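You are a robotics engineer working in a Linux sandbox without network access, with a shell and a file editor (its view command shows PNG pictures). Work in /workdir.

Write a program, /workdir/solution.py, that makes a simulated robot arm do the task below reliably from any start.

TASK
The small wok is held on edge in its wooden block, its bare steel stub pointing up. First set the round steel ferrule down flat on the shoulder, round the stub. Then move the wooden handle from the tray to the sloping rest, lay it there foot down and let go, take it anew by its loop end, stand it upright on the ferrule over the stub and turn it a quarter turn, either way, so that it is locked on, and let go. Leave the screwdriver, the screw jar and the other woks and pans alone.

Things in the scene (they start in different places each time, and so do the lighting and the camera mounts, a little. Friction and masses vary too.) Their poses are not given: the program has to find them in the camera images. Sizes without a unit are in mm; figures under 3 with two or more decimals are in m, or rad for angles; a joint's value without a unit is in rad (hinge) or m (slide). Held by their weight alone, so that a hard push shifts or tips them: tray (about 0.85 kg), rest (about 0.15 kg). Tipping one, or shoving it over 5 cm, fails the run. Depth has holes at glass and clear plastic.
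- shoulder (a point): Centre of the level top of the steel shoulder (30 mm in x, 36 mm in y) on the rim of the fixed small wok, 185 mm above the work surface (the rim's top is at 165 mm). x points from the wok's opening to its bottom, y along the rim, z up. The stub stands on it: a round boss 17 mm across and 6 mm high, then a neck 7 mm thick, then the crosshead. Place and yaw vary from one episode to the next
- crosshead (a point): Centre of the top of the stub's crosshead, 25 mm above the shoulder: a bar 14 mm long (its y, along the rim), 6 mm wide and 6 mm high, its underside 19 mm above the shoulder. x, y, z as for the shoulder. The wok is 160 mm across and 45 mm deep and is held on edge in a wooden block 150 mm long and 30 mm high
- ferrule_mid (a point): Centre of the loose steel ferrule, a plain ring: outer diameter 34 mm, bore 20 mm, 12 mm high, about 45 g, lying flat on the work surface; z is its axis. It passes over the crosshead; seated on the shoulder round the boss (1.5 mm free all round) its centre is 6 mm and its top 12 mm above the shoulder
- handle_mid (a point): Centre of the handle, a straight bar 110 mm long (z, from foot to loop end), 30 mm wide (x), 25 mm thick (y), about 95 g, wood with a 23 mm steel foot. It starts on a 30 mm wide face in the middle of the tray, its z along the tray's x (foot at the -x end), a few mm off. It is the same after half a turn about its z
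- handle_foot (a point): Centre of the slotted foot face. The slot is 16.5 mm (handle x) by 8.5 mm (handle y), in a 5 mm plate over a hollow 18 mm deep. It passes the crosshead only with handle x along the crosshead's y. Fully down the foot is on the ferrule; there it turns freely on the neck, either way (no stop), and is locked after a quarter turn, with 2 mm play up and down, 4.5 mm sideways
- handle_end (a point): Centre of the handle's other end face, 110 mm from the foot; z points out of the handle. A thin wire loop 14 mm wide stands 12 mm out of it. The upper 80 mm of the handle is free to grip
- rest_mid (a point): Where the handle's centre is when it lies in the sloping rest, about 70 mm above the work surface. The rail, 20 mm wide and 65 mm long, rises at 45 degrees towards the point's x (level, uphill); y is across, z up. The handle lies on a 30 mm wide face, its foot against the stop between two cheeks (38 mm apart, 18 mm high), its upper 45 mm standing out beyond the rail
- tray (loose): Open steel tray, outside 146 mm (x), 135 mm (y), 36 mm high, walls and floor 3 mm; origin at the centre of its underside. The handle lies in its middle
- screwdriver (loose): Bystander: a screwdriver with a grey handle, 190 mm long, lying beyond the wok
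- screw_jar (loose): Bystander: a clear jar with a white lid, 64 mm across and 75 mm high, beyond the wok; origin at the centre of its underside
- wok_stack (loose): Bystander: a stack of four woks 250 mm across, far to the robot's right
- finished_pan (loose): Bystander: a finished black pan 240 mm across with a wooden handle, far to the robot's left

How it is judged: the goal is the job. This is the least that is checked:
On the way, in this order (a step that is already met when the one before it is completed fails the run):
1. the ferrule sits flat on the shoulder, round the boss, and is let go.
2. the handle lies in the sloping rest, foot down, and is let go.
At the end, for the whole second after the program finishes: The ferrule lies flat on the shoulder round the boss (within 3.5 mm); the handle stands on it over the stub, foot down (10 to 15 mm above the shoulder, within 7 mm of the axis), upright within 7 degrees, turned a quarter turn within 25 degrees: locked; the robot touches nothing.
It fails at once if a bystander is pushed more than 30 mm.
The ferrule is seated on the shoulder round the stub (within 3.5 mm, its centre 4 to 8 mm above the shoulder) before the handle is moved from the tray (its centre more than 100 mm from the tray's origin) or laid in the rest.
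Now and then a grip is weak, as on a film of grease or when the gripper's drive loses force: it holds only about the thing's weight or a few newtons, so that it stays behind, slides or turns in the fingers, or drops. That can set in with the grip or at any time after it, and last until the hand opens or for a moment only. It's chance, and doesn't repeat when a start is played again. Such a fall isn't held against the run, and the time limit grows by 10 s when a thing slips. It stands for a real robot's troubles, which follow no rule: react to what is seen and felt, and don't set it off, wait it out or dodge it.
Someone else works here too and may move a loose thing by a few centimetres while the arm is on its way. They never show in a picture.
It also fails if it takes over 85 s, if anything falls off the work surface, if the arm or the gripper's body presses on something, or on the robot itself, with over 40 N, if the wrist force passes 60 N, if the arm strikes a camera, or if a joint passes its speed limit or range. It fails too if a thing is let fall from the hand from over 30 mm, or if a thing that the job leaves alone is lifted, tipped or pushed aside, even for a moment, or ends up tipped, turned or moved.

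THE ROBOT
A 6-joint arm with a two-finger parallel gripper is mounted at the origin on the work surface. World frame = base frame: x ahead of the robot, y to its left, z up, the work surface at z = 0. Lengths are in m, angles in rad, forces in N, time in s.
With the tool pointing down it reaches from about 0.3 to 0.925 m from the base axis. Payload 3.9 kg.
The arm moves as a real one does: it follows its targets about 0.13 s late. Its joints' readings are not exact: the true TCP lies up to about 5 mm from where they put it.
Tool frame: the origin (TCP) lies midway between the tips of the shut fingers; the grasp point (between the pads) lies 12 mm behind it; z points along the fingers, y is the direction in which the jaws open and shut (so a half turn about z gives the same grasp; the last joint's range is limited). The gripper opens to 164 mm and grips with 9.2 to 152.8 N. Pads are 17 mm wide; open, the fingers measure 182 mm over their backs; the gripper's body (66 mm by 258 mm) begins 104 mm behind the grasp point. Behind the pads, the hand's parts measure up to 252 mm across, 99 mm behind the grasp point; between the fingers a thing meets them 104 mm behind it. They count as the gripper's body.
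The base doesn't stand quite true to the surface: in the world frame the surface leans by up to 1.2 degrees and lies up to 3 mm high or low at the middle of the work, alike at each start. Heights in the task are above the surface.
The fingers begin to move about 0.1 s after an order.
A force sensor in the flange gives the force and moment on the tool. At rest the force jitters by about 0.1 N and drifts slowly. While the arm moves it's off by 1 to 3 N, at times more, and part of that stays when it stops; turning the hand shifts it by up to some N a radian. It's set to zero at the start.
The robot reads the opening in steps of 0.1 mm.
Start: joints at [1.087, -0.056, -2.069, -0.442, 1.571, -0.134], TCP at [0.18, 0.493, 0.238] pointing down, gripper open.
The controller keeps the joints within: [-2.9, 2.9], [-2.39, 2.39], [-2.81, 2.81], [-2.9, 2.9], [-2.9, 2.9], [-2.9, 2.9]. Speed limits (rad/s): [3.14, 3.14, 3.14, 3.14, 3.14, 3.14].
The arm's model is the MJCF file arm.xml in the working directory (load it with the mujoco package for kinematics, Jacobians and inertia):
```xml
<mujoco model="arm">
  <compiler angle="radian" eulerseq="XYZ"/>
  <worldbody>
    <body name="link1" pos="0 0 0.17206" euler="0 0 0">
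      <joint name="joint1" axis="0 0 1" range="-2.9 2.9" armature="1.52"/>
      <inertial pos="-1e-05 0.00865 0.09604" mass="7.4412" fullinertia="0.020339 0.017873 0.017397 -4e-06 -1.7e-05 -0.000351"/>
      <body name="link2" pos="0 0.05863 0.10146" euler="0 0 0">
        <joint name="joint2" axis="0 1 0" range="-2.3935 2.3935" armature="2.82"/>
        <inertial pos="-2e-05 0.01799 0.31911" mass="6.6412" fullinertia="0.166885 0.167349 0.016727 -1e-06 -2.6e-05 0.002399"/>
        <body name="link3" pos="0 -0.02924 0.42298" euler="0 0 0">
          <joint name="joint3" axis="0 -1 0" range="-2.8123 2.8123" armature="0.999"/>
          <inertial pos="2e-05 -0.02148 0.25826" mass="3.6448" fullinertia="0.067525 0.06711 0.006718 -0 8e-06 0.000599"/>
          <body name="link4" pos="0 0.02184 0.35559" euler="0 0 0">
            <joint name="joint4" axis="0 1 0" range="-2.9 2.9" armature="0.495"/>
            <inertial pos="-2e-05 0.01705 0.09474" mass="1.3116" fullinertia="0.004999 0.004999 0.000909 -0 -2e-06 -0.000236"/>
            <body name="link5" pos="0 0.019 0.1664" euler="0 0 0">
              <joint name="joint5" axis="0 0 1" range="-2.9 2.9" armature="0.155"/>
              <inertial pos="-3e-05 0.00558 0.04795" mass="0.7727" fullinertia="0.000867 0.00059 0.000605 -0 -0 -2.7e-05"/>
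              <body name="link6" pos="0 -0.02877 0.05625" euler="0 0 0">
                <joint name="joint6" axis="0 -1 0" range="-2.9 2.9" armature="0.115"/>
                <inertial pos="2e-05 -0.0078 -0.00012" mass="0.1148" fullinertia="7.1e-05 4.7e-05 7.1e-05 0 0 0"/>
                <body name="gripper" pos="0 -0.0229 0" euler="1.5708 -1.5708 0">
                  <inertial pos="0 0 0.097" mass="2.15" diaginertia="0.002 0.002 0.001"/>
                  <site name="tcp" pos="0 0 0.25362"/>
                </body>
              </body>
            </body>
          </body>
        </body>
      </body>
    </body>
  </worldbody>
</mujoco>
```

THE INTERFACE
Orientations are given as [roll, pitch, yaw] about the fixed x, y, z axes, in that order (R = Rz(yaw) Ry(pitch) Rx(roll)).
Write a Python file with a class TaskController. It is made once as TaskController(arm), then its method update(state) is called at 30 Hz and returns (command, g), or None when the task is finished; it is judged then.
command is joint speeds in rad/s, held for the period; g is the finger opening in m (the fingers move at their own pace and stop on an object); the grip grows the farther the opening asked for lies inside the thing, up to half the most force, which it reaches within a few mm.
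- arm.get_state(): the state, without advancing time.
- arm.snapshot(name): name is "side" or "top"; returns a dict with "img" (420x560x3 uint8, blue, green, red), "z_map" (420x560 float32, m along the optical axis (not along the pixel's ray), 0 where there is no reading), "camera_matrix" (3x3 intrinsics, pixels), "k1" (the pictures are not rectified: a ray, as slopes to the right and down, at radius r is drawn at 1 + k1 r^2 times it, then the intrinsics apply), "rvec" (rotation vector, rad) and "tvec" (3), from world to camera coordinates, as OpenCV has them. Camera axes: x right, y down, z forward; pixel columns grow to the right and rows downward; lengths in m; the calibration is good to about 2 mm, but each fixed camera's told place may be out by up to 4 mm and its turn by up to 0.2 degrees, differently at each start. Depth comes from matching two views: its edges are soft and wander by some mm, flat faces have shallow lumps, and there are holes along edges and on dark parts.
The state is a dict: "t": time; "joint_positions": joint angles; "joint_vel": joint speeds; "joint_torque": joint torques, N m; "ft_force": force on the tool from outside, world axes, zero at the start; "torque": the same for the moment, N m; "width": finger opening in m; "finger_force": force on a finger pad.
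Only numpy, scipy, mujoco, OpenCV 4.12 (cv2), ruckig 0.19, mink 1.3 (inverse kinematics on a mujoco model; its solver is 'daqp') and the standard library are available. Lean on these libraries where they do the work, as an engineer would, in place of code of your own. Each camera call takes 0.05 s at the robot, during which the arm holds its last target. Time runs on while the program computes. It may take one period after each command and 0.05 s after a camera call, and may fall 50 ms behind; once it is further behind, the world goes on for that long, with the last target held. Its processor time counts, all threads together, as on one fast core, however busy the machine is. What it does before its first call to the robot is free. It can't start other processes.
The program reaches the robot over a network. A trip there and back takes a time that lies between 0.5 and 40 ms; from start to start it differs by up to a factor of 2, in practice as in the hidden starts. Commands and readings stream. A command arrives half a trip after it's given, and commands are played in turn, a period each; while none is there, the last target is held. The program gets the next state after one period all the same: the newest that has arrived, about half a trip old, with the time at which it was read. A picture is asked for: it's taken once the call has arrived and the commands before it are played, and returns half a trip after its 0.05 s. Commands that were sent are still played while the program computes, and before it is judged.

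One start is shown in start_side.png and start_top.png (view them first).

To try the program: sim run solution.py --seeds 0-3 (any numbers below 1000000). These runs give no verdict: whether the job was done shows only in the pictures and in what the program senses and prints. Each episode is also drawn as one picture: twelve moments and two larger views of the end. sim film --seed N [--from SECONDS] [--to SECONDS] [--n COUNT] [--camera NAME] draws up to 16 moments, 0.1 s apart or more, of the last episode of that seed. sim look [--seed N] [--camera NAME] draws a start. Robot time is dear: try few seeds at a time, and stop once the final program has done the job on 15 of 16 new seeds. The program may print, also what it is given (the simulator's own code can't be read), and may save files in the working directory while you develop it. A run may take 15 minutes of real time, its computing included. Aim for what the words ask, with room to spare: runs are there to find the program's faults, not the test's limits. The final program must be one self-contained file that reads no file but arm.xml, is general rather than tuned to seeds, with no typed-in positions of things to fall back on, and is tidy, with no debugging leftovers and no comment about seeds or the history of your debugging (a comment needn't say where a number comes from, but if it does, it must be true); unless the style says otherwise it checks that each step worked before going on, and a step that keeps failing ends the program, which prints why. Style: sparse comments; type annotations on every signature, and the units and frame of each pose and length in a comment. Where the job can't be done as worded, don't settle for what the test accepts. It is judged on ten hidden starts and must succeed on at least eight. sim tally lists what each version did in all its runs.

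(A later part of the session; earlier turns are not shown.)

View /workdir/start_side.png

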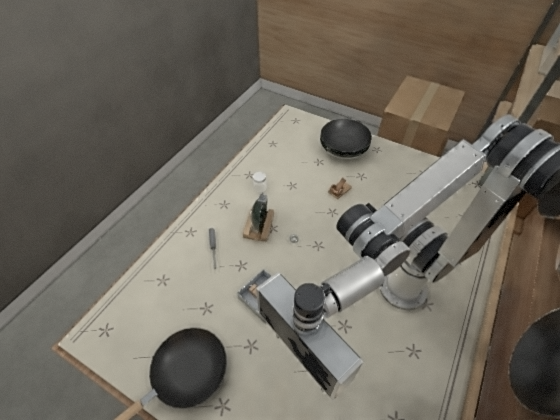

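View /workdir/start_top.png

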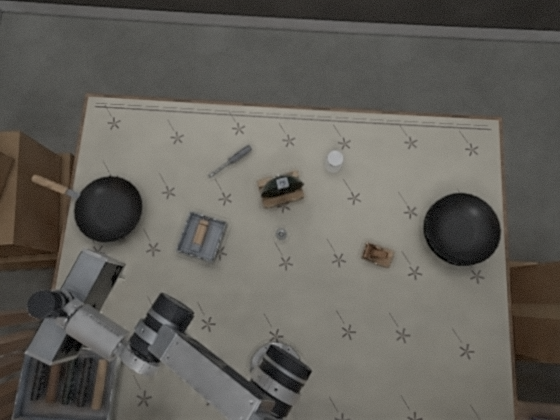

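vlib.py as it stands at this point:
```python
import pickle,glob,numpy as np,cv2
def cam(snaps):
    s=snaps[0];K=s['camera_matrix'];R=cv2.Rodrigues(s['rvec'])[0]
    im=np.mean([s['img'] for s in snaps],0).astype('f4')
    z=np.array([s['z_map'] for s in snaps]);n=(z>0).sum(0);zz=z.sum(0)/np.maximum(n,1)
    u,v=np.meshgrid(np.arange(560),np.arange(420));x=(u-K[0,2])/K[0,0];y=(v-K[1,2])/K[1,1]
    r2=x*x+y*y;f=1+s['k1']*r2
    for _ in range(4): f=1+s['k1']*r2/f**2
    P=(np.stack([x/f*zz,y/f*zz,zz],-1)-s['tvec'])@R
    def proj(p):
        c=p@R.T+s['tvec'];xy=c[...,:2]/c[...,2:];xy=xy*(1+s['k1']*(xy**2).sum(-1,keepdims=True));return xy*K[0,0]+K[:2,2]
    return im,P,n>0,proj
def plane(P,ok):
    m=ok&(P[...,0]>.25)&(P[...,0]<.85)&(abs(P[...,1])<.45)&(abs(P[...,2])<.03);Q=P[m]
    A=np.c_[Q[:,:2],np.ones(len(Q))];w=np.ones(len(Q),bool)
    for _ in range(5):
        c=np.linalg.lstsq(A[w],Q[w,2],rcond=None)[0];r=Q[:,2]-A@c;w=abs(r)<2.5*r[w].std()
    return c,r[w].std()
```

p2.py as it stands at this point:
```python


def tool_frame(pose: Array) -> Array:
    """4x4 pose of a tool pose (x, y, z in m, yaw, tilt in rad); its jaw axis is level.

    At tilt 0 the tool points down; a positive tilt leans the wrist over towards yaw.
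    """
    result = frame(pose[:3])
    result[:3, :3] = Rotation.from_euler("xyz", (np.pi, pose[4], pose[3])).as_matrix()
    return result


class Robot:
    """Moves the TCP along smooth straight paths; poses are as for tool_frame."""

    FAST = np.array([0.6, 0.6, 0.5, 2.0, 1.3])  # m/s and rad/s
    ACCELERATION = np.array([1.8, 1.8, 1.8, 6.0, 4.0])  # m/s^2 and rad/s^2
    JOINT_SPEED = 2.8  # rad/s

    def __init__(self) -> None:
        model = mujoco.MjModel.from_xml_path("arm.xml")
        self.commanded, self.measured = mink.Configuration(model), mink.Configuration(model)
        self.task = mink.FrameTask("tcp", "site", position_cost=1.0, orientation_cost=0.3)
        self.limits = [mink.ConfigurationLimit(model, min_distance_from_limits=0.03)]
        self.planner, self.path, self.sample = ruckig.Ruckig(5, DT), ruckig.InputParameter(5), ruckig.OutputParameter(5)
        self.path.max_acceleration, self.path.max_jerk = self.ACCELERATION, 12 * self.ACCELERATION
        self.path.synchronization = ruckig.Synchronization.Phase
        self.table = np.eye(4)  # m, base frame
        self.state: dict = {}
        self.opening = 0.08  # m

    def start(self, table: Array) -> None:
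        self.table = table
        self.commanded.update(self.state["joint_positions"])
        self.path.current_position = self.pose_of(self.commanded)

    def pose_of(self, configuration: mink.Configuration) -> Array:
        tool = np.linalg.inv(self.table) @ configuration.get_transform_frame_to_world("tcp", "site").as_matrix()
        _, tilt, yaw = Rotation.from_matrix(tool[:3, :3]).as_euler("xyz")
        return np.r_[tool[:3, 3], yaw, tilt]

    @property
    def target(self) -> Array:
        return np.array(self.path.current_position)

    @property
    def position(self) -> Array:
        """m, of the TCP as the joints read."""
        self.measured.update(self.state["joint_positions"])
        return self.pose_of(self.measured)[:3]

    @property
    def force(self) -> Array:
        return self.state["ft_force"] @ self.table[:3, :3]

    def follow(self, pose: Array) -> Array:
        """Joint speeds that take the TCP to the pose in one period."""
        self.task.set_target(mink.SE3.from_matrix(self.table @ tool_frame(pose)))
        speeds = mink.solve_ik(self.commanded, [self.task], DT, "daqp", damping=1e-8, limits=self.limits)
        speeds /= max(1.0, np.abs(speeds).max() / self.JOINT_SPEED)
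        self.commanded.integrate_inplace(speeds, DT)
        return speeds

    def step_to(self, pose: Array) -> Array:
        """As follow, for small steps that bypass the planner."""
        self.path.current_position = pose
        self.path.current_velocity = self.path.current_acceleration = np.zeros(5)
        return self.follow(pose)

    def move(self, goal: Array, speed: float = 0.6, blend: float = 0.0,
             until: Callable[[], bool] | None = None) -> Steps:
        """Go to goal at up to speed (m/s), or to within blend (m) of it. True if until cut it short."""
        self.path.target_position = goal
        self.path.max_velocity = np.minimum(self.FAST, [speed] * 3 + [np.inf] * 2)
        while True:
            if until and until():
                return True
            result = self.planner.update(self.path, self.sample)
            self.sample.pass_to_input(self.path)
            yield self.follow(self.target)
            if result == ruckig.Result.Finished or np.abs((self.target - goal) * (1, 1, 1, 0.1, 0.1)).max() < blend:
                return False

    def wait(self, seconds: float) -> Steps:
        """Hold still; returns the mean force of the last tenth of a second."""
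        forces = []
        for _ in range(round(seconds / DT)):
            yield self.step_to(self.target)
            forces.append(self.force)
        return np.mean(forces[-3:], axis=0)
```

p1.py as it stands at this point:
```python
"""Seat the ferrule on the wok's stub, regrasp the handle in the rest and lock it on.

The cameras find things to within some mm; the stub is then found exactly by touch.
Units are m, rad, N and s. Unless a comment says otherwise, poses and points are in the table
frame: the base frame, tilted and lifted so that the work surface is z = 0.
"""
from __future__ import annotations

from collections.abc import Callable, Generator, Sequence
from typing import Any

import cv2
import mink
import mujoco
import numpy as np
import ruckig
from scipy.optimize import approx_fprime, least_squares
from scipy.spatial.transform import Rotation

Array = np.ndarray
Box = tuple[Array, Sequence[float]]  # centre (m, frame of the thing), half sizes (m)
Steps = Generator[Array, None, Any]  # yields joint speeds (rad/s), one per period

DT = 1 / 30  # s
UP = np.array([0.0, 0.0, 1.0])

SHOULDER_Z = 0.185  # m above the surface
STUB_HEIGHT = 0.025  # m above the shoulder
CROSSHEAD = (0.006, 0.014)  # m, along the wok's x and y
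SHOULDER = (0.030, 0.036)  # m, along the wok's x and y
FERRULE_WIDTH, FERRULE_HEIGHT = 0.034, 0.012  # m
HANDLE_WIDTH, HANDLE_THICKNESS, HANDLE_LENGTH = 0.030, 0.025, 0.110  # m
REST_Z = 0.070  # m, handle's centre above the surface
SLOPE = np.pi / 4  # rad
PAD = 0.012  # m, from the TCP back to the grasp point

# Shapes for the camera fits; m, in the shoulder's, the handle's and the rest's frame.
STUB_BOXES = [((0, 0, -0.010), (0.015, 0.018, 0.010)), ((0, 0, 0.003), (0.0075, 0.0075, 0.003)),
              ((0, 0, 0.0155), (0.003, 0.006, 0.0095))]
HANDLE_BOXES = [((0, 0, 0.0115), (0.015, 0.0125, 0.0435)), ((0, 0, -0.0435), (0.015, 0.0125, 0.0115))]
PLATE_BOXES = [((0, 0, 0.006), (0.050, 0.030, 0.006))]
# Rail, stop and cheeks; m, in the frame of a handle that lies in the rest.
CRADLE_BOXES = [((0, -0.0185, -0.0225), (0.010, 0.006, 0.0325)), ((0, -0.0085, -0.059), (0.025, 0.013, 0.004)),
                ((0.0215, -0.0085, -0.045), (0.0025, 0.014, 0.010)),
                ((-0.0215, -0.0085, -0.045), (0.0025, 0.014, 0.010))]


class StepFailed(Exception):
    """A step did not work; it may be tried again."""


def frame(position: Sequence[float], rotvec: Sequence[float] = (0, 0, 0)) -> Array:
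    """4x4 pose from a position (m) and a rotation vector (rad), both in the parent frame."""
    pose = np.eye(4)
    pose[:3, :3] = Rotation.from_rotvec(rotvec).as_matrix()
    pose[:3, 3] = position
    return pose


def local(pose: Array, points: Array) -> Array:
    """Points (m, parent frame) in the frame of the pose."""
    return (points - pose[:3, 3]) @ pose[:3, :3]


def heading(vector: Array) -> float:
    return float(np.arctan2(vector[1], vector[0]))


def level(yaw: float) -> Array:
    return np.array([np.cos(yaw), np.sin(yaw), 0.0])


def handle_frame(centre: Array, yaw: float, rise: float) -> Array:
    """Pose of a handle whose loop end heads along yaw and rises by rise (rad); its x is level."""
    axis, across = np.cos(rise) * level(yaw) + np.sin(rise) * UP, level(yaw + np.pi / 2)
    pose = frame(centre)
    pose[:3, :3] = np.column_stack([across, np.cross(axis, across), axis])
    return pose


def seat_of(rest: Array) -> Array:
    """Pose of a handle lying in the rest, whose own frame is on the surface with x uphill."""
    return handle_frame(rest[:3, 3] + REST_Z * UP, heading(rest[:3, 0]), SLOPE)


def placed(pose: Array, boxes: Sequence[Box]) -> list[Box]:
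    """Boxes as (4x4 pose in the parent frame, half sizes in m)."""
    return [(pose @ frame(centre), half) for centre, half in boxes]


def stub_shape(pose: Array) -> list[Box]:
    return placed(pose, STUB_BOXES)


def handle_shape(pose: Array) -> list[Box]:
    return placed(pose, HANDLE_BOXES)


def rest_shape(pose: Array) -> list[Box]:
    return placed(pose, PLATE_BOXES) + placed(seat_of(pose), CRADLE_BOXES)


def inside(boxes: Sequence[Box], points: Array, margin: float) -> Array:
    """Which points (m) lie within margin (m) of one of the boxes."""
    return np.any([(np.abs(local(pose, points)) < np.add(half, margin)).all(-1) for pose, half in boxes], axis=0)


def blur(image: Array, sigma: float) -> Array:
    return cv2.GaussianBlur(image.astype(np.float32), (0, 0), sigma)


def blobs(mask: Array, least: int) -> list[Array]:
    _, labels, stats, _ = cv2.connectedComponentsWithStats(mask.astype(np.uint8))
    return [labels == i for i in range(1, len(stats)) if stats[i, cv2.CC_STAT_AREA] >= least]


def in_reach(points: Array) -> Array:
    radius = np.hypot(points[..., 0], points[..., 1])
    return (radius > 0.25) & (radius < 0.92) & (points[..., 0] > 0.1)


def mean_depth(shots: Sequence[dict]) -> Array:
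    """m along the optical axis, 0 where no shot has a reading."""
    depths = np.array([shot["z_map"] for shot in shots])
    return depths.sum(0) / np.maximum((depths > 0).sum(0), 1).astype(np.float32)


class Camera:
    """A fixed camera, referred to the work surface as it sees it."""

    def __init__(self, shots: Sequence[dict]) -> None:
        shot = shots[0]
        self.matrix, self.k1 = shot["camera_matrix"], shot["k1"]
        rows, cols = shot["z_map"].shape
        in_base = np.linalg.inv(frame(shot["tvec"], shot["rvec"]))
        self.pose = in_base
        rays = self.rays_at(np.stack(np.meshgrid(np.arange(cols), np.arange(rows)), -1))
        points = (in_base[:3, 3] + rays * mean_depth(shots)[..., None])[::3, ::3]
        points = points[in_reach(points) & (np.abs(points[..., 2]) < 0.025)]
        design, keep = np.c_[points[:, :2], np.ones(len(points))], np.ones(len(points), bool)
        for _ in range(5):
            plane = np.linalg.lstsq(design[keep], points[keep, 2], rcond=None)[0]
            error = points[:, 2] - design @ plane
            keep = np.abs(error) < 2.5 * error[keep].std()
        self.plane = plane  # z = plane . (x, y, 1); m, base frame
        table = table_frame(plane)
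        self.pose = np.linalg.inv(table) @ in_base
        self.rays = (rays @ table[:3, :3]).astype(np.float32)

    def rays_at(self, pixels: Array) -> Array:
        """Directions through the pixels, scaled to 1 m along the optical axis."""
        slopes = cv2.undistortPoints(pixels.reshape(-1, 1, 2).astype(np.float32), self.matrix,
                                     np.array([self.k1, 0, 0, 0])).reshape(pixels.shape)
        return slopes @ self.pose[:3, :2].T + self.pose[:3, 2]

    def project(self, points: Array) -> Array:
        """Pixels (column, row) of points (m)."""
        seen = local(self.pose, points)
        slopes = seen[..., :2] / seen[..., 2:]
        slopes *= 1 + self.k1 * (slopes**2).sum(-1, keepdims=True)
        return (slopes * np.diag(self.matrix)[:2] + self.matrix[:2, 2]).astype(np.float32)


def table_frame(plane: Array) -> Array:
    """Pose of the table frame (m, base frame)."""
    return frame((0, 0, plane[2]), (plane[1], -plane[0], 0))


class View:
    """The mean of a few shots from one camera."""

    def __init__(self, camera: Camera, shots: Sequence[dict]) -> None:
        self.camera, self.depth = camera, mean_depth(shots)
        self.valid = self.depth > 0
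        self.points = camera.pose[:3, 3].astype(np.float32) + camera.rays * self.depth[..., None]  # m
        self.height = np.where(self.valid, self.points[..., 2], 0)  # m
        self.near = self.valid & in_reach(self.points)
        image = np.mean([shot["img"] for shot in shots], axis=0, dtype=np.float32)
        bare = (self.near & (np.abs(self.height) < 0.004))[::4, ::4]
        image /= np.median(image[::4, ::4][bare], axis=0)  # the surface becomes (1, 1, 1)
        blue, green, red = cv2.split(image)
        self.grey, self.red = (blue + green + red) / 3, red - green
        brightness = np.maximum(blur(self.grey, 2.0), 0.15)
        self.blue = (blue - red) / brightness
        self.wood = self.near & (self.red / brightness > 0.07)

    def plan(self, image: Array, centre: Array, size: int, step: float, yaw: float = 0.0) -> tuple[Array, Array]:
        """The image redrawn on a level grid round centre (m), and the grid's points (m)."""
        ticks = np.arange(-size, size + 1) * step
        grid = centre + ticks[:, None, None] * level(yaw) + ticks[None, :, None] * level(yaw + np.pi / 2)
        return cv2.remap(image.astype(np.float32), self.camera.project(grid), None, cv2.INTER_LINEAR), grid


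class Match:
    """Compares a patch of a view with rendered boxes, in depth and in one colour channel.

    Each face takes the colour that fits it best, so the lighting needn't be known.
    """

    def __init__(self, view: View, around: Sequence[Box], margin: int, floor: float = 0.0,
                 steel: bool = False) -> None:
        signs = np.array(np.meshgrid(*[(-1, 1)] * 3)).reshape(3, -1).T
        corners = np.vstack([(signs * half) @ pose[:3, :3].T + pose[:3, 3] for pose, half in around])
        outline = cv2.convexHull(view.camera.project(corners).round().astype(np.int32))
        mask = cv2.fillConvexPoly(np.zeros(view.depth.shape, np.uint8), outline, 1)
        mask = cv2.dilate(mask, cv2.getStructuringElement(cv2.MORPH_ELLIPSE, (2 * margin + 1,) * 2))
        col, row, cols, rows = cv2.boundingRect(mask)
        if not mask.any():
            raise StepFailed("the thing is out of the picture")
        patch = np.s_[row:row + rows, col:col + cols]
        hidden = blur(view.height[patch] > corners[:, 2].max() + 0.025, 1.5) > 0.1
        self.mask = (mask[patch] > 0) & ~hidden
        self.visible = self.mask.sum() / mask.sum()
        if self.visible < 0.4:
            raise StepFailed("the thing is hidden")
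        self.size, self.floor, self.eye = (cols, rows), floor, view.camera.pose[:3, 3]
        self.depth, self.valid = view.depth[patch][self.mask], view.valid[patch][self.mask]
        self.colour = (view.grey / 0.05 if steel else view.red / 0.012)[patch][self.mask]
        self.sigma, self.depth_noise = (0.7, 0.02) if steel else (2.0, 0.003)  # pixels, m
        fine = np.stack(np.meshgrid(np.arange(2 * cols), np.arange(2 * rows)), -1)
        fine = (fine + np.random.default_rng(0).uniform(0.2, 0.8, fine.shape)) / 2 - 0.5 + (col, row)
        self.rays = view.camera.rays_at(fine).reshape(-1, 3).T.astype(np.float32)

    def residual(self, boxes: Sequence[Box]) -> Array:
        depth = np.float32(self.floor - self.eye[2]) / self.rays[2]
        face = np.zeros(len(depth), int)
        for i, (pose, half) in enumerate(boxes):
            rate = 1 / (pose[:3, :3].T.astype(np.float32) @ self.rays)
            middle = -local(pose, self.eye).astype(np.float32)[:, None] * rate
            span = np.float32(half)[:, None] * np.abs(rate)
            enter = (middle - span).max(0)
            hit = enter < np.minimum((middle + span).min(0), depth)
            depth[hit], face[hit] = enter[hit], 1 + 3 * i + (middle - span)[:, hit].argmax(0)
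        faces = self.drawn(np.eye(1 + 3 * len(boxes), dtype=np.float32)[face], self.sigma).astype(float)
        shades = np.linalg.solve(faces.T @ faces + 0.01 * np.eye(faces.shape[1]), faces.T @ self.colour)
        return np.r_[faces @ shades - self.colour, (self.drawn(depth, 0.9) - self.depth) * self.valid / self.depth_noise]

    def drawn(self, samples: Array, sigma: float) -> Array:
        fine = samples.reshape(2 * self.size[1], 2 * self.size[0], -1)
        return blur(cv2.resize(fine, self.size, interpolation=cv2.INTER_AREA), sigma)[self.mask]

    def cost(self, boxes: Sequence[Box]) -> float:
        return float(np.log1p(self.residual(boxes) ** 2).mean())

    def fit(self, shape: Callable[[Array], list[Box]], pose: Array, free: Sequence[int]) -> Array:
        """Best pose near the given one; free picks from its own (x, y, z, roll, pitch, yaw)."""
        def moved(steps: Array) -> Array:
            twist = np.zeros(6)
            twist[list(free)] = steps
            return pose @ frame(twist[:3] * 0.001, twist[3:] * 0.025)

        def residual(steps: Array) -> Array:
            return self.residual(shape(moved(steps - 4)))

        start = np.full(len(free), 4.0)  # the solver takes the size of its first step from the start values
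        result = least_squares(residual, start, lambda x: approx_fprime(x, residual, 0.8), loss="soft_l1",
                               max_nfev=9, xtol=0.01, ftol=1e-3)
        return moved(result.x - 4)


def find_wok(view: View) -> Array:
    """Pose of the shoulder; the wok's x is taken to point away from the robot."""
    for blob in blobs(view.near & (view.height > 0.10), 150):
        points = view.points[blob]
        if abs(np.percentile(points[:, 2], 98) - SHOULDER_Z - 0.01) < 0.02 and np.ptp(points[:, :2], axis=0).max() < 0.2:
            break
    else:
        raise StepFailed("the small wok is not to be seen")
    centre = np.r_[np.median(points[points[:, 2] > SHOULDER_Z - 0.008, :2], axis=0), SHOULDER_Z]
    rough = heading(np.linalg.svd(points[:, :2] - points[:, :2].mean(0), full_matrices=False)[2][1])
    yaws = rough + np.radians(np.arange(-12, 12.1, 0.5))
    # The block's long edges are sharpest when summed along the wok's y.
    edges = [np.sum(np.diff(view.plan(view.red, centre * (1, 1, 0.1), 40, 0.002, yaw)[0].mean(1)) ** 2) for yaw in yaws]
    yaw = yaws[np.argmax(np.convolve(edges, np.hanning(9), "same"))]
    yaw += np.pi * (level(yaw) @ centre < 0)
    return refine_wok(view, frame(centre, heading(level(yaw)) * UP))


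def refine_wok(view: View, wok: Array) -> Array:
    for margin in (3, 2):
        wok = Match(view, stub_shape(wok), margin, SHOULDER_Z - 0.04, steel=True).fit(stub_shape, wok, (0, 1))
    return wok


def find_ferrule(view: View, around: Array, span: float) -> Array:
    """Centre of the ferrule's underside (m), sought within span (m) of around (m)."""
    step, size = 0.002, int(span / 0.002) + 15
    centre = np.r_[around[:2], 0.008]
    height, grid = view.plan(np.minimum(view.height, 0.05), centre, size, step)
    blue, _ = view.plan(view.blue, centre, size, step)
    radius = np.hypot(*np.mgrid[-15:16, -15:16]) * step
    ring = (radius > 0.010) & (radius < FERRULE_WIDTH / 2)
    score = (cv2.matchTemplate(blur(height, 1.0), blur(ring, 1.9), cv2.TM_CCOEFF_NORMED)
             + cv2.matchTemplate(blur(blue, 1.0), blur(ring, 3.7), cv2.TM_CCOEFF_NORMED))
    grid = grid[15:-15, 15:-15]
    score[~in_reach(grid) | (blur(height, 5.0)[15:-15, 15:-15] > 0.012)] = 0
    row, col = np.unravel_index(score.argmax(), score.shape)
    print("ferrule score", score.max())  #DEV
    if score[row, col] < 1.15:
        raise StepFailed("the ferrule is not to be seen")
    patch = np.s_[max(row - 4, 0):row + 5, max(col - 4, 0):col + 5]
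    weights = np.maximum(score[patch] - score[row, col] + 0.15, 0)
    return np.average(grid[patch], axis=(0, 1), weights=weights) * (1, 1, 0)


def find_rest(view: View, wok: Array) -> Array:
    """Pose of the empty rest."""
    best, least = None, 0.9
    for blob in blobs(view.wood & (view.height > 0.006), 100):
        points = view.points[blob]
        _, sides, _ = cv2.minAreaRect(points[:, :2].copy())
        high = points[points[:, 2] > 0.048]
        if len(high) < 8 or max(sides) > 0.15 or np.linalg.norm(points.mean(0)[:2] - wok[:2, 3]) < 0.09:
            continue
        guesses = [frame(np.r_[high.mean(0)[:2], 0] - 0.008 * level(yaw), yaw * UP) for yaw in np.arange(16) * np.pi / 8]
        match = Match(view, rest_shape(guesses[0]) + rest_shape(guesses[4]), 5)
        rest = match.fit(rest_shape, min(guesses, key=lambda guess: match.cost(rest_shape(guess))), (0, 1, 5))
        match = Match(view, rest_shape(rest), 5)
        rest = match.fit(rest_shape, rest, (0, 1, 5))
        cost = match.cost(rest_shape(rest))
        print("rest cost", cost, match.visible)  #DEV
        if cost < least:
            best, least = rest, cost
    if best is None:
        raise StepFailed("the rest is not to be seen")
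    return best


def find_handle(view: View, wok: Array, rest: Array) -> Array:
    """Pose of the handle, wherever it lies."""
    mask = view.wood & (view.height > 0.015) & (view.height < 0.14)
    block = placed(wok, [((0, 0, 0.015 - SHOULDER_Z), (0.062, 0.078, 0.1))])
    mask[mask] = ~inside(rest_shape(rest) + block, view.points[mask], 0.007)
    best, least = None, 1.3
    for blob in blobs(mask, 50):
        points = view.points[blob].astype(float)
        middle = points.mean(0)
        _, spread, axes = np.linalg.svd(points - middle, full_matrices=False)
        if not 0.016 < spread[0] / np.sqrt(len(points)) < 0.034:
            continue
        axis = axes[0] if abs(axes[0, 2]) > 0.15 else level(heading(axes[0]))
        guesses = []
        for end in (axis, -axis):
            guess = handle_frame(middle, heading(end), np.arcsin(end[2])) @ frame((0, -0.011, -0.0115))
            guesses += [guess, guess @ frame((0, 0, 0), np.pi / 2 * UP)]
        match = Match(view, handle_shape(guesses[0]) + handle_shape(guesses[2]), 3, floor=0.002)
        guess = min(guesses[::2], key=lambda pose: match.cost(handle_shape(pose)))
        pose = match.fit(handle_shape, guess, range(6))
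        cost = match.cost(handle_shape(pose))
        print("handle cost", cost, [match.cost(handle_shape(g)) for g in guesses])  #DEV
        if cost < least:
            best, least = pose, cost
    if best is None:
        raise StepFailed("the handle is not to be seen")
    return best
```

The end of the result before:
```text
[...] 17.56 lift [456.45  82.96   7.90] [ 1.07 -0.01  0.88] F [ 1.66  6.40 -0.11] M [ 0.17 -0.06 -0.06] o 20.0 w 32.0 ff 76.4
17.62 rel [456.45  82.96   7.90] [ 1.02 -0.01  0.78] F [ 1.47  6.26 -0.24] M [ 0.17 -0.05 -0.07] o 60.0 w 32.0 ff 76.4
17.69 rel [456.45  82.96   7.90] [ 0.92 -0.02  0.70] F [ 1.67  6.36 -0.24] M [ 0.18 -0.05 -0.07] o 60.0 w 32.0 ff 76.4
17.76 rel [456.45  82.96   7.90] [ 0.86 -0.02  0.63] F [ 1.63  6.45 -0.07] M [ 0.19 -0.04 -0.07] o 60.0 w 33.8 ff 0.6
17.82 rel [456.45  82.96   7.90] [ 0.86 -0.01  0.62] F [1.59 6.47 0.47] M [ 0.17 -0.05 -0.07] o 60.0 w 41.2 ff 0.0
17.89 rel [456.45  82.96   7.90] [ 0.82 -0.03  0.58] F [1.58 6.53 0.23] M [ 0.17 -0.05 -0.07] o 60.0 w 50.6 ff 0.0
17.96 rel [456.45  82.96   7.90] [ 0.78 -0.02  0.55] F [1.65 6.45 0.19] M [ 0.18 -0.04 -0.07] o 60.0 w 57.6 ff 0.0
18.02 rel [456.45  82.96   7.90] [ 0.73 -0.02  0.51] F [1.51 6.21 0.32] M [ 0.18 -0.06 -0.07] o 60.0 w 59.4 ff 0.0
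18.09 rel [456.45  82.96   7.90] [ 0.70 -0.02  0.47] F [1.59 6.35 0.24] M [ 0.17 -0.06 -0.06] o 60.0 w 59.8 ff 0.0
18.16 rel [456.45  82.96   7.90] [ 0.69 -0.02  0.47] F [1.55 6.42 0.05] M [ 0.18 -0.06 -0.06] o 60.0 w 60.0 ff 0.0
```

```bash
cd /workdir; cat > sn.py <<'E'
import pickle,sys,numpy as np,cv2
from vlib import cam
log,sn=pickle.load(open(sys.argv[1],'rb'))[:2]
sel=eval(sys.argv[2]) if len(sys.argv)>2 else range(len(sn));out=[]
for i in sel:
    n,tag,tg,x=sn[i][:4];im,P,ok,proj=cam(x);u,v=proj(tg[:3]).astype(int);u=np.clip(u,55,505);v=np.clip(v,55,365)
    a=cv2.resize(np.clip(im[v-55:v+55,u-55:u+55]*1.15,0,255).astype('u1'),None,fx=4,fy=4,interpolation=cv2.INTER_CUBIC)
    cv2.putText(a,f'{i} {n} {tag}',(5,20),0,.6,(0,0,255),2);out.append(a)
while len(out)%4: out.append(out[0]*0)
cv2.imwrite('o.png',np.vstack([np.hstack(out[i:i+4]) for i in range(0,len(out),4)]))
E
python sn.py data/e41628142.pkl "[1,2,3,4]"
```

View /workdir/o.png

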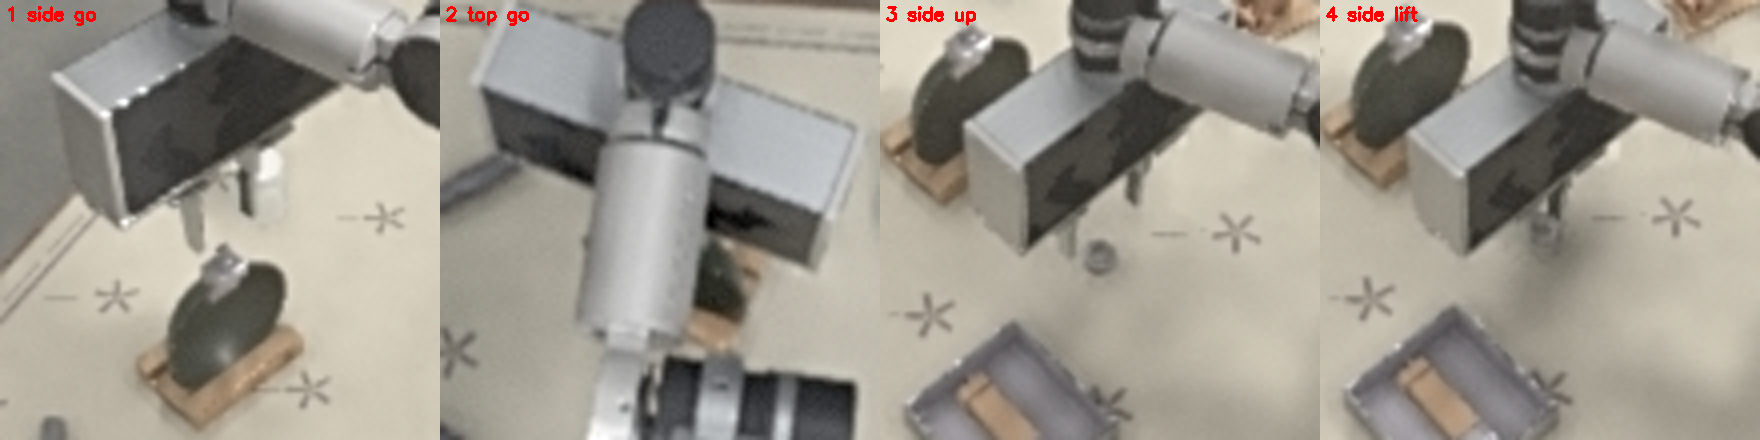

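```bash
cd /workdir; python - <<'E'
s=open('p2.py').read()
s=s.replace('''class Robot:
    """Moves the TCP along smooth straight paths; poses are as for tool_frame."""
''','''def tool_pose(tool: Array) -> Array:
    """Inverse of tool_frame, with the yaw within half a turn of the arm's own heading."""
    _, tilt, yaw = Rotation.from_matrix(tool[:3, :3]).as_euler("xyz")
    return np.r_[tool[:3, 3], yaw + 2 * np.pi * round((heading(tool[:3, 3]) - yaw) / (2 * np.pi)), tilt]


def handy(pose: Array) -> Array:
    """Of a tool pose and its twin half a turn round, the one that leaves the last joint more room."""
    twins = [tool_pose(tool_frame(pose) @ frame((0, 0, 0), turn * UP)) for turn in (0, np.pi)]
    return min(twins, key=lambda twin: abs(twin[3] - heading(twin)))


def shifted(pose: Array, shift: Array) -> Array:
    """A tool pose moved by shift (m)."""
    return pose + np.r_[shift, 0, 0]


def finger_shape(tool: Array, opening: float) -> list[Box]:
    """The fingers at a 4x4 tool pose and an opening (m)."""
    return placed(tool, [((0, side * (opening / 2 + 0.0045), -0.05), (0.0085, 0.0045, 0.05)) for side in (-1, 1)])


def clearest(poses: Sequence[Array], opening: float, obstacles: Array) -> Array:
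    """The first tool pose that the open hand can be lowered to without meeting the obstacle points (m)."""
    obstacles = obstacles[np.linalg.norm(obstacles[:, :2] - poses[0][:2], axis=1) < 0.3]
    for margin in (0.02, 0.008):
        for pose in poses:
            tools = [tool_frame(shifted(pose, lift * UP)) for lift in (0, 0.03, 0.06, 0.1)]
            body = [box for tool in tools for box in placed(tool, HAND_BOXES)]
            fingers = finger_shape(tools[0], opening) + finger_shape(tools[1], opening)
            if inside(body, obstacles, margin).sum() + inside(fingers, obstacles, margin / 8).sum() < 3:
                return pose
    raise StepFailed("there is no room for the hand")


class Robot:
    """Moves the TCP, feels and grips; poses are tool poses as for tool_frame."""
''')
s=s.replace('''        self.opening = 0.08  # m
''','''        self.opening = 0.06  # m
        self.held = 0.0  # m, width of the thing in the fingers
''')
s=s.replace('''    JOINT_SPEED = 2.8  # rad/s
''','''    JOINT_SPEED = 2.7  # rad/s
    BUMP = 20.0  # N
''')
i=s.index('    def pose_of');j=s.index('    @property')
s=s[:i]+'''    def recalibrate(self, error: Array) -> None:
        """Shift the table frame, given how far from its seen place a point was felt (m)."""
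        self.table = self.table @ frame(error)
        self.path.current_position = shifted(self.target, -error)

    def pose_of(self, configuration: mink.Configuration) -> Array:
        tool = configuration.get_transform_frame_to_world("tcp", "site").as_matrix()
        return tool_pose(np.linalg.inv(self.table) @ tool)

'''+s[j:]
i=s.index('    def move(')
s=s[:i]+'''    def move(self, goal: Array, speed: float = 0.6, blend: float = 0.0) -> Steps:
        """Go straight to goal at up to speed (m/s), or only to within blend (m) of it."""
        self.path.target_position = goal
        self.path.max_velocity = np.minimum(self.FAST, [speed] * 3 + [np.inf] * 2)
        bias = self.force
        while True:
            result = self.planner.update(self.path, self.sample)
            self.sample.pass_to_input(self.path)
            yield self.follow(self.target)
            push = self.force - bias
            bias = bias + 0.05 * push
            if np.linalg.norm(push) > self.BUMP:
                yield from self.recoil(np.r_[self.position + 0.004 * push / np.linalg.norm(push), self.target[3:]])
                raise StepFailed("the hand bumped into something")
            self.check_hold()
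            if result == ruckig.Result.Finished or np.abs((self.target - goal) * (1, 1, 1, 0.1, 0.1)).max() < blend:
                return

    def recoil(self, goal: Array) -> Steps:
        while np.linalg.norm(gap := goal[:3] - self.target[:3]) > 1e-6:
            yield self.step_to(shifted(self.target, gap * min(1, 0.008 / np.linalg.norm(gap))))
        yield from self.wait(0.1)

    def wait(self, seconds: float) -> Steps:
        """Hold still; returns the mean force (N) and moment (N m) of the last tenth of a second."""
        readings = []
        for _ in range(round(seconds / DT)):
            yield self.step_to(self.target)
            readings.append((self.force, self.state["torque"]))
        return np.mean(readings[-3:], axis=0)

    def touch(self, start: Array, way: Array, distance: float, speed: float = 0.006, pause: float = 0.3) -> Steps:
        """Creep from start along the unit vector way for up to distance (m), at speed (m/s).

        Returns the TCP's position at first contact (m), or None. The joints' friction would leave the
        TCP half a mm off the line, which is steered out.
        """
        yield from self.move(start, 0.15)
        force, moment = yield from self.wait(pause)
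        trim = np.zeros(3)
        for travel in np.arange(0, distance, speed * DT):
            off = start[:3] - self.position
            trim = np.clip(trim + 2.5 * DT * (off - (off @ way) * way), -0.0015, 0.0015)
            yield self.step_to(shifted(start, travel * way + trim))
            self.check_hold()
            # Sideways, the moment about the flange shows a much lighter touch than the force does.
            sideways = way[2] == 0 and (moment - self.state["torque"]) @ np.cross(way, UP) > 0.15
            if sideways or (force - self.force) @ way > 2.5 or np.linalg.norm(force - self.force) > 12:
                contact = self.position
                yield from self.recoil(shifted(start, ((contact - start[:3]) @ way - 0.0015) * way + trim))
                return contact
        return None

    def set_opening(self, opening: float) -> Steps:
        """Move the fingers (m) and wait until they are there or stand on something."""
        self.opening, self.held = opening, 0.0
        yield from self.wait(0.2)
        for _ in range(45):
            before = self.state["width"]
            yield from self.wait(DT)
            if abs(self.state["width"] - opening) < 0.002 or abs(self.state["width"] - before) < 0.0002:
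                return

    def grip(self, width: float) -> Steps:
        """Grip a thing of the given width (m) firmly; a weak grip is made anew."""
        for _ in range(3):
            yield from self.set_opening(width - 0.009)
            yield from self.wait(0.1)
            print("grip", self.state["width"], self.state["finger_force"])  #DEV
            if abs(self.state["width"] - width) > 0.0035:
                raise StepFailed("the fingers did not close on the thing")
            if self.state["finger_force"] > 30:
                self.held = self.state["width"]
                return
            yield from self.set_opening(width + 0.015)
        raise StepFailed("the grip stays weak")

    def check_hold(self) -> None:
        if self.state["width"] < self.held - 0.004:
            self.held = 0.0
            raise StepFailed("the thing slipped out of the fingers")

    def pinch(self, width: float) -> Steps:
        """Centre the fingers on a fixed thing of the given width (m); returns the TCP's position (m)."""
        jaw = level(self.target[3] + np.pi / 2)
        force, _ = yield from self.wait(0.25)
        for _ in range(45):
            self.opening = max(self.opening - 0.04 * DT, width - 0.0005)
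            yield from self.wait(DT)
            if self.state["finger_force"] > 1.0:
                break
        side = np.sign((self.force - force) @ jaw)
        off = (self.position - self.target[:3]) @ jaw + side * (self.state["width"] - width) / 2
        yield from self.move(shifted(self.target, off * jaw))
        self.opening = width - 0.0005
        yield from self.wait(0.45)
        print("pinch", off, self.state["width"], self.state["finger_force"], (self.position-self.target[:3])@jaw, (self.force-force)@jaw)  #DEV
        if abs(self.state["width"] - width) > 0.0015 or self.state["finger_force"] < 3:
            raise StepFailed("the fingers did not meet the shoulder")
        return self.position
'''
open('p2.py','w').write(s)
s=open('p1.py').read()
s=s.replace('''

class StepFailed''','''# The gripper's body and the wrist; m, tool frame.
HAND_BOXES = [((0, 0, -0.16), (0.033, 0.129, 0.05)), ((0, 0, -0.27), (0.05, 0.05, 0.06))]


class StepFailed''',1)
open('p1.py','w').write(s)
E
cat > p3.py <<'E'


class TaskController:
    TRIES = 5
    SEAT_GAP = 0.0025  # m, from the fingertips down to the underside of the gripped ferrule
    END_GRIP = 0.030  # m, from the handle's loop end down to the grasp point

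    def __init__(self, arm: Any) -> None:
        cv2.setNumThreads(1)
        self.arm, self.robot, self.steps = arm, Robot(), self.run()
        self.cameras: dict[str, Camera] = {}
        self.wok = self.rest = self.handle = np.eye(4)  # the shoulder's, the rest's and the handle's pose
        self.grasp = np.eye(4)  # the tool's pose in the frame of the held handle
        self.park = np.zeros(5)  # tool pose that leaves the top camera's view free
        self.top: View | None = None

    def update(self, state: dict) -> tuple[Array, float] | None:
        self.robot.state = state
        try:
            return next(self.steps), self.robot.opening
        except StopIteration:
            return None

    def run(self) -> Steps:
        try:
            self.calibrate_cameras()
            yield from self.attempt("feel for the stub", self.feel_stub)
            yield from self.attempt("seat the ferrule", self.seat_ferrule)
            yield from self.attempt("mount the handle", self.mount_handle)
            print("Done: the handle is locked on.")
        except StepFailed as failure:
            print(f"Giving up: {failure}.")
        yield np.zeros(6)

    def attempt(self, name: str, step: Callable[[], Steps]) -> Steps:
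        for tried in range(self.TRIES):
            try:
                if tried:
                    yield from self.survey()
                yield from step()
                return
            except StepFailed as failure:
                print(f"{self.robot.state['t']:.1f} s: could not {name}: {failure}.")
        raise StepFailed(f"{self.TRIES} tries to {name} failed")

    # Looking

    def shots(self, name: str, count: int) -> list[dict]:
        return [self.arm.snapshot(name) for _ in range(count)]

    def look(self, name: str, count: int = 2) -> View:
        return View(self.cameras[name], self.shots(name, count))

    def calibrate_cameras(self) -> None:
        shots = {name: self.shots(name, 3) for name in ("top", "side")}
        self.cameras = {name: Camera(taken) for name, taken in shots.items()}
        self.robot.start(table_frame(np.mean([camera.plane for camera in self.cameras.values()], axis=0)))
        self.park = self.robot.target
        self.top = View(self.cameras["top"], shots["top"])
        self.wok = find_wok(self.top)
        self.rest = find_rest(self.top, self.wok)
        from_side = find_rest(View(self.cameras["side"], shots["side"]), self.wok)
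        self.cameras["side"].pose[:3, 3] += self.rest[:3, 3] - from_side[:3, 3]
        print("wok", P(self.wok), "rest", P(self.rest), "side", P(from_side))  #DEV

    def survey(self) -> Steps:
        """Take the arm out of the way and look from above."""
        if not self.robot.held:
            yield from self.robot.set_opening(max(self.robot.state["width"] + 0.015, 0.05))
        yield from self.travel(self.park)
        yield from self.robot.wait(0.2)
        self.top = self.look("top", 3)

    def obstacles(self, without: Sequence[Box]) -> Array:
        """Points (m) on what stands on the surface, but for the given boxes."""
        points = self.top.points[self.top.near & (self.top.height > 0.014) & (self.top.height < 0.225)]
        return points[~inside(without, points, 0.005)]

    def confirm(self, view: View, name: str, shape: Callable[[Array], list[Box]], pose: Array,
                free: Sequence[int], beside: Sequence[Box] = ()) -> Array:
        """Check that a thing is still near pose; returns its pose as the view has it."""
        match = Match(view, shape(pose), 4)
        if match.visible < 0.5:
            print("hidden", name, match.visible)  #DEV
            return pose
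        seen = match.fit(lambda guess: shape(guess) + list(beside), pose, free)
        cost = match.cost(shape(seen) + list(beside))
        print("confirm", name, P(np.linalg.inv(pose) @ seen), "cost %.2f vis %.2f" % (cost, match.visible))  #DEV
        if np.abs(local(pose, seen[:3, 3])).max() > 0.008 or turn_between(pose, seen) > 0.15 or cost > 1.0:
            raise StepFailed(f"the {name} is not where it should be")
        return seen

    def see_in_hand(self, view: View) -> Array:
        """Pose of the held handle, which may have slid or swung between the pads."""
        tool = tool_frame(np.r_[self.robot.position, self.robot.target[3:]])
        expected, fingers = tool @ np.linalg.inv(self.grasp), finger_shape(tool, self.robot.held)
        pivot = frame(local(expected, tool[:3, 3] - PAD * tool[:3, 2]))
        guesses = [expected @ pivot @ frame((0, 0, 0), (swing, 0, 0)) @ np.linalg.inv(pivot) @ frame((0, 0, -slide))
                   for swing in np.radians((0, -15, 15, -30, 30, -45, 45, -65, 65)) for slide in (0, 0.018)]

        def shape(pose: Array) -> list[Box]:
            return handle_shape(pose) + fingers

        match = Match(view, [box for guess in guesses for box in handle_shape(guess)[1:]] + handle_shape(expected), 1)
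        guess = min(guesses, key=lambda pose: match.cost(shape(pose)))
        match = Match(view, handle_shape(guess), 4)
        seen = match.fit(shape, guess, (0, 1, 2, 3))
        print("in hand", P(np.linalg.inv(expected) @ seen), "cost %.2f vis %.2f" % (match.cost(shape(seen)), match.visible))  #DEV
        return seen

    # Moving about

    def travel(self, goal: Array) -> Steps:
        """Up, across and down to a tool pose."""
        here = self.robot.target
        line = np.linspace(here[:2], goal[:2], 20)
        near_wok = np.linalg.norm(line - self.wok[:2, 3], axis=1).min() < 0.14
        hang = 0.08 * (0 < self.robot.held < 0.031) * near_wok
        cruise = max(goal[2], (SHOULDER_Z + STUB_HEIGHT + 0.025 + hang) if near_wok else 0.17)
        if here[2] < cruise - 0.005:
            yield from self.robot.move(np.r_[here[:2], cruise, here[3:]], blend=0.015)
        yield from self.robot.move(np.r_[goal[:2], cruise, goal[3:]], blend=0.015)
        yield from self.robot.move(goal)

    def over_shoulder(self, height: float, turn: float = 0.0) -> Array:
        """Tool pose on the stub's axis, height (m) above the shoulder; jaws along the rim, then turned (rad)."""
        return np.r_[self.wok[:3, 3] + height * UP, heading(self.wok[:3, 0]) + turn, 0]

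    # The stub

    def feel_stub(self) -> Steps:
        """Pinch the shoulder both ways, which ties the arm's readings to the pictures."""
        robot, quarter = self.robot, -np.sign(heading(self.wok[:3, 0]) - heading(self.wok[:3, 3])) * np.pi / 2
        robot.opening = SHOULDER[0] + 0.026
        yield from self.travel(self.over_shoulder(0.05, quarter))
        for turn, width in ((quarter, SHOULDER[0]), (0, SHOULDER[1])):
            jaw = level(self.over_shoulder(0, turn)[3] + np.pi / 2)
            yield from robot.move(self.over_shoulder(0.012, turn), blend=0.004)
            yield from robot.move(self.over_shoulder(-0.008, turn), 0.08)
            felt = yield from robot.pinch(width)
            robot.recalibrate(((felt - self.wok[:3, 3]) @ jaw) * jaw)
            yield from robot.set_opening(SHOULDER[1] + 0.026)
            yield from robot.move(self.over_shoulder(0.012, turn), blend=0.004)

    def feel_offset(self, pose: Array, half: float) -> Steps:
        """Touch the crosshead's side with the held thing, which the jaws have centred only along the rim.

        pose is the tool pose that should hold the thing's lower end round the crosshead, and half (m) is
        the thing's extent towards it. Returns the correction to pose (m) and ends above the stub.
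        """
        robot, way, gap = self.robot, self.wok[:3, 0], 0.006
        beside = shifted(pose, -(half + CROSSHEAD[0] / 2) * way)
        start = shifted(beside, -gap * way)
        yield from robot.move(shifted(start, 0.022 * UP))
        yield from robot.move(start, 0.05)
        contact = yield from robot.touch(start, way, 2 * gap + 0.003)
        yield from robot.move(shifted(robot.target, 0.016 * UP - 0.002 * way), 0.1)
        if contact is None:
            raise StepFailed("the crosshead was not felt")
        print("offset", (contact - beside[:3]) @ way)  #DEV
        return ((contact - beside[:3]) @ way - 0.0001) * way

    def lower_past(self, pose: Array, ledge: float, depth: float) -> Steps:
        """Lower the held thing past a ledge (m) above the tool pose, and on to contact within depth (m) below it.

        Returns the tool pose at contact, or None if there was none.
        """
        for nudge in ((0, 0), (-1, 0), (1, 0), (0, -1), (0, 1)):
            start = shifted(pose, self.wok[:3, :2] @ nudge * 0.0012 + (ledge + 0.003) * UP)
            contact = yield from self.robot.touch(start, -UP, ledge + 0.003 + depth)
            print("lower", nudge, None if contact is None else (contact - pose[:3]) * 1e3)  #DEV
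            if contact is None or contact[2] < pose[2] + ledge / 2:
                return None if contact is None else np.r_[self.robot.target[:2], contact[2], pose[3:]]
            yield from self.robot.move(np.r_[self.robot.target[:2], start[2:]], 0.05)
        raise StepFailed("the thing does not go down over the stub")

    # The ferrule

    def seat_ferrule(self) -> Steps:
        robot = self.robot
        lift, tilt = yield from self.pick_ferrule()
        seat = shifted(self.over_shoulder(lift), np.zeros(3)) + (0, 0, 0, 0, tilt)
        yield from self.travel(shifted(seat, 0.045 * UP - 0.026 * self.wok[:3, 0]))
        seat = shifted(seat, (yield from self.feel_offset(shifted(seat, 0.016 * UP), FERRULE_WIDTH / 2)))
        yield from robot.move(shifted(seat, 0.032 * UP), 0.1)
        yield from robot.move(shifted(seat, 0.009 * UP), 0.04)
        down = yield from self.lower_past(seat, 0.006, 0.004)
        yield from robot.move(down, 0.02)
        yield from robot.set_opening(0.05)
        yield from robot.move(self.over_shoulder(0.05), blend=0.01)

    def pick_ferrule(self) -> Steps:
        """Returns the TCP's height (m) over the gripped ferrule's underside, and the tool's tilt (rad)."""
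        robot = self.robot
        place = find_ferrule(self.top, self.wok[:3, 3], 0.45)
        robot.opening = FERRULE_WIDTH + 0.022
        turns = np.radians((0, -25, 25, -50, 50, -75, 75))
        poses = [handy(np.r_[place + 0.0085 * np.sin(abs(tilt)) * UP, heading(self.wok[:3, 0]) + turn, tilt])
                 for tilt in np.radians((0, -25, 25, -40, 40)) for turn in turns]
        pose = clearest(poses, robot.opening, self.obstacles(placed(frame(place), [((0, 0, 0), (0.017,) * 3)])))
        yield from self.travel(shifted(pose, 0.1 * UP))
        yield from robot.wait(0.2)
        seen = find_ferrule(self.look("side"), place, 0.06)
        print("ferrule", place, seen - place, pose)  #DEV
        if np.linalg.norm(seen - place) > 0.009:
            raise StepFailed("the ferrule has been moved")
        yield from robot.move(shifted(pose, 0.02 * UP), blend=0.003)
        contact = yield from robot.touch(shifted(pose, 0.01 * UP), -UP, 0.02)
        if contact is None:
            raise StepFailed("the surface was not felt")
        print("table", contact - pose[:3])  #DEV
        robot.recalibrate((contact[2] - pose[2]) * UP)
        yield from robot.move(shifted(pose, self.SEAT_GAP * UP), 0.05)
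        yield from robot.grip(FERRULE_WIDTH - 0.001)
        return robot.position[2], pose[4]

    # The handle

    def mount_handle(self) -> Steps:
        self.rest = find_rest(self.top, self.wok)
        self.handle = find_handle(self.top, self.wok, self.rest)
        yield from self.pick_handle()
        yield from self.lay_in_rest()
        yield from self.take_by_end()
        yield from self.insert_handle()

    def pick_handle(self) -> Steps:
        robot, handle = self.robot, self.handle
        robot.opening = HANDLE_WIDTH + 0.03
        yaw = heading(handle[:3, 2])
        handle = handle_frame(np.r_[handle[:2, 3], 0.0155], yaw, 0)
        poses = []
        for tilt in np.radians((45, 30, 15, 0)):
            tip = handle[:3, 3] + 0.003 * handle[:3, 2] - PAD * np.sin(tilt) * level(yaw)
            poses.append(handy(np.r_[tip[:2], 0.008 + 0.0085 * np.sin(tilt), yaw, tilt]))
        pose = clearest(poses, robot.opening, self.obstacles(handle_shape(handle)))
        print("pick", P(self.handle), pose)  #DEV
        yield from self.travel(shifted(pose, 0.075 * UP))
        yield from robot.wait(0.2)
        self.confirm(self.look("side"), "handle", handle_shape, handle, (0, 2, 4))
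        yield from robot.move(shifted(pose, 0.01 * UP), 0.2, blend=0.004)
        yield from robot.move(pose, 0.04)
        yield from robot.grip(HANDLE_WIDTH)
        self.grasp = np.linalg.inv(handle) @ tool_frame(np.r_[robot.position, pose[3:]])
        self.grasp[0, 3] = 0

    def lay_in_rest(self) -> Steps:
        robot = self.robot
        pose = tool_pose(seat_of(self.rest) @ self.grasp)
        yield from self.travel(shifted(pose, 0.08 * UP))
        yield from robot.wait(0.3)
        view = self.look("side", 3)
        rest = self.confirm(view, "rest", rest_shape, self.rest, (0, 1, 5))
        held = self.see_in_hand(view)
        yield from robot.move(shifted(pose, 0.035 * UP))
        contact = yield from robot.touch(shifted(pose, 0.03 * UP), -UP, 0.04, 0.015)
        print("rest contact", None if contact is None else (contact - pose[:3]) * 1e3)  #DEV
        if contact is None or contact[2] > pose[2] + 0.012:
            raise StepFailed("the handle did not settle in the rest")
        yield from robot.set_opening(HANDLE_WIDTH + 0.026)
        self.handle = seat_of(self.rest)

    def take_by_end(self) -> Steps:
        robot, axis = self.robot, self.handle[:3, 2]
        tip = self.handle[:3, 3] + (HANDLE_LENGTH / 2 - self.END_GRIP - PAD) * axis
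        pose = handy(np.r_[tip, heading(axis), np.pi / 2 - SLOPE])
        robot.opening = HANDLE_WIDTH + 0.026
        yield from robot.move(shifted(robot.target, 0.05 * UP), blend=0.03)
        yield from robot.move(shifted(pose, 0.06 * axis))
        yield from robot.wait(0.2)
        view = self.look("side", 3)
        self.confirm(view, "handle", handle_shape, self.handle, (0, 1, 2, 3), rest_shape(self.rest))
        yield from robot.move(pose, 0.15)
        yield from robot.grip(HANDLE_WIDTH)
        self.grasp = np.linalg.inv(self.handle) @ tool_frame(np.r_[robot.position, pose[3:]])
        self.grasp[0, 3] = 0

    def insert_handle(self) -> Steps:
        robot = self.robot
        centre = self.wok[:3, 3] + (FERRULE_HEIGHT + HANDLE_LENGTH / 2) * UP
        poses = [tool_pose(handle_frame(centre, heading(self.wok[:3, 0]) + turn, np.pi / 2) @ self.grasp) for turn in (0, np.pi)]
        seat = min(poses, key=lambda pose: abs(pose[3] - heading(pose)))
        hover = shifted(seat, 0.06 * UP - 0.0215 * self.wok[:3, 0])
        hover[3] = self.showing(hover)
        yield from robot.move(shifted(robot.target, 0.04 * UP), 0.2, blend=0.015)
        yield from self.travel(hover)
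        yield from robot.wait(0.3)
        self.see_in_hand(self.look("side", 3))
        seat = shifted(seat, (yield from self.feel_offset(shifted(seat, 0.007 * UP), HANDLE_THICKNESS / 2)))
        yield from robot.move(shifted(seat, 0.023 * UP), 0.1)
        down = yield from self.lower_past(seat, 0.015, 0.006)
        yield from robot.move(shifted(down, 0.0007 * UP), 0.02)
        yield from self.turn(-np.sign(seat[3] - heading(seat)) * np.pi / 2)
        start = robot.target
        contact = yield from robot.touch(start, UP, 0.005, 0.004)
        print("pull", None if contact is None else (contact - down[:3]) * 1e3)  #DEV
        yield from robot.move(start, 0.02)
        yield from robot.set_opening(0.06)
        yield from robot.move(shifted(start, 0.08 * UP))
        yield from robot.wait(0.3)

    def showing(self, pose: Array) -> float:
        """The yaw (rad) nearest the tool pose's at which the hand's body doesn't hide the fingers from the side."""
        edge_on = heading(self.cameras["side"].pose[:3, 3] - pose[:3]) - np.pi / 2
        off = (pose[3] - edge_on + np.pi / 2) % np.pi - np.pi / 2
        return pose[3] - off + np.copysign(max(abs(off), np.radians(50)), off)

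    def turn(self, angle: float) -> Steps:
        """Turn the held handle about the stub (rad)."""
        robot = self.robot
        start = robot.target
        axis = (tool_frame(start) @ np.linalg.inv(self.grasp))[:3, 3]
        for part in (1 - np.cos(np.linspace(0, np.pi, 40))) / 2:
            arm = Rotation.from_rotvec(part * angle * UP).apply(start[:3] - axis)
            yield robot.step_to(np.r_[axis + arm, start[3] + part * angle, start[4]])
E
python - <<'E'
s=open('p1.py').read()
s=s.replace('''def level(''','''def turn_between(first: Array, second: Array) -> float:
    """Angle (rad) between the orientations of two poses."""
    return float(Rotation.from_matrix(first[:3, :3].T @ second[:3, :3]).magnitude())


def level(''',1)
s=s.replace('''        if self.visible < 0.4:''','''        if self.visible < 0.05:''')
open('p1.py','w').write(s)
E
cat > dev.py <<'E'


import pickle,time,traceback,builtins
np.set_printoptions(precision=4,suppress=True,linewidth=200)
def P(T): return '%s%s'%((T[:3,3]*1e3).round(1),Rotation.from_matrix(T[:3,:3]).as_euler('xyz',degrees=True).round(1))
_TC=TaskController;_now=[0]
def print(*a): builtins.print('[%.1f]'%_now[0],*[round(x,4) if isinstance(x,float) else x for x in a])
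class TaskController(_TC):
    def __init__(s,arm):
        super().__init__(arm);s.log=[];s.sn=[]
    def tag(s):
        g=s.steps;n=[]
        while g is not None and hasattr(g,'gi_code'): n.append(g.gi_code.co_name);g=g.gi_yieldfrom
        return '/'.join(n[2:][-3:])
    def shots(s,n,k):
        x=super().shots(n,k);s.sn.append((n,'%.1f'%_now[0],s.robot.target,x,dict(grasp=s.grasp.copy(),wok=s.wok,rest=s.rest,handle=s.handle,pos=s.robot.position,held=s.robot.held)));return x
    def update(s,st):
        _now[0]=st['t']
        if 'inject' in globals(): inject(s,st)
        try: r=super().update(st)
        except Exception: builtins.print(traceback.format_exc());r=None
        if r is None or st['t']>84 and not hasattr(s,'saved'):
            s.saved=1;f=f'data/r{time.time_ns()%10**6}.pkl';print(f);pickle.dump((s.log,s.sn),open(f,'wb'))
        if r is not None:
            s.log.append((s.tag(),st,s.robot.target,s.robot.position,s.robot.opening))
            if s.robot.held and st['finger_force']<50 and not getattr(s,'weak',0): print('WEAK force',st['finger_force'],s.tag())
            s.weak=s.robot.held and st['finger_force']<50
        return r
E
cat > mk.sh <<'E'
cat p1.py p2.py p3.py | grep -v '#DEV$' > solution.py
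cat p1.py p2.py p3.py dev.py $1 > run.py
E
sh mk.sh; sim run run.py --seeds 5
```

```text
seed 5: ran (25.78 s, 0.49 s of it while the program computed)
  peaks (forces smoothed over 0.04 s; joint_speed as a share of its limit): {'wrist_N': 44.9, 'joint_speed': 0.6}
  printed:
    [0.0] rest cost 0.2642 1.0
    [0.0] rest cost 0.4344 0.9297
    [0.0] wok [630.9  61.1 185. ][ 0.   0.  -8.7] rest [ 375.1 -256.3    0. ][   0.    0. -131.] side [ 377.2 -252.     0. ][   0.     0.  -129.7]
    [3.7] 3.7 s: could not feel for the stub: the hand bumped into something.
    [8.9] 8.9 s: could not feel for the stub: the hand bumped into something.
    [14.0] 14.0 s: could not feel for the stub: the hand bumped into something.
    [19.2] 19.2 s: could not feel for the stub: the hand bumped into something.
    [24.4] 24.4 s: could not feel for the stub: the hand bumped into something.
    [24.4] Giving up: 5 tries to feel for the stub failed.
    [24.4] data/r839335.pkl
seed 5 drawn, picture: /workdir/pics/film_6_5.png
1 run
```

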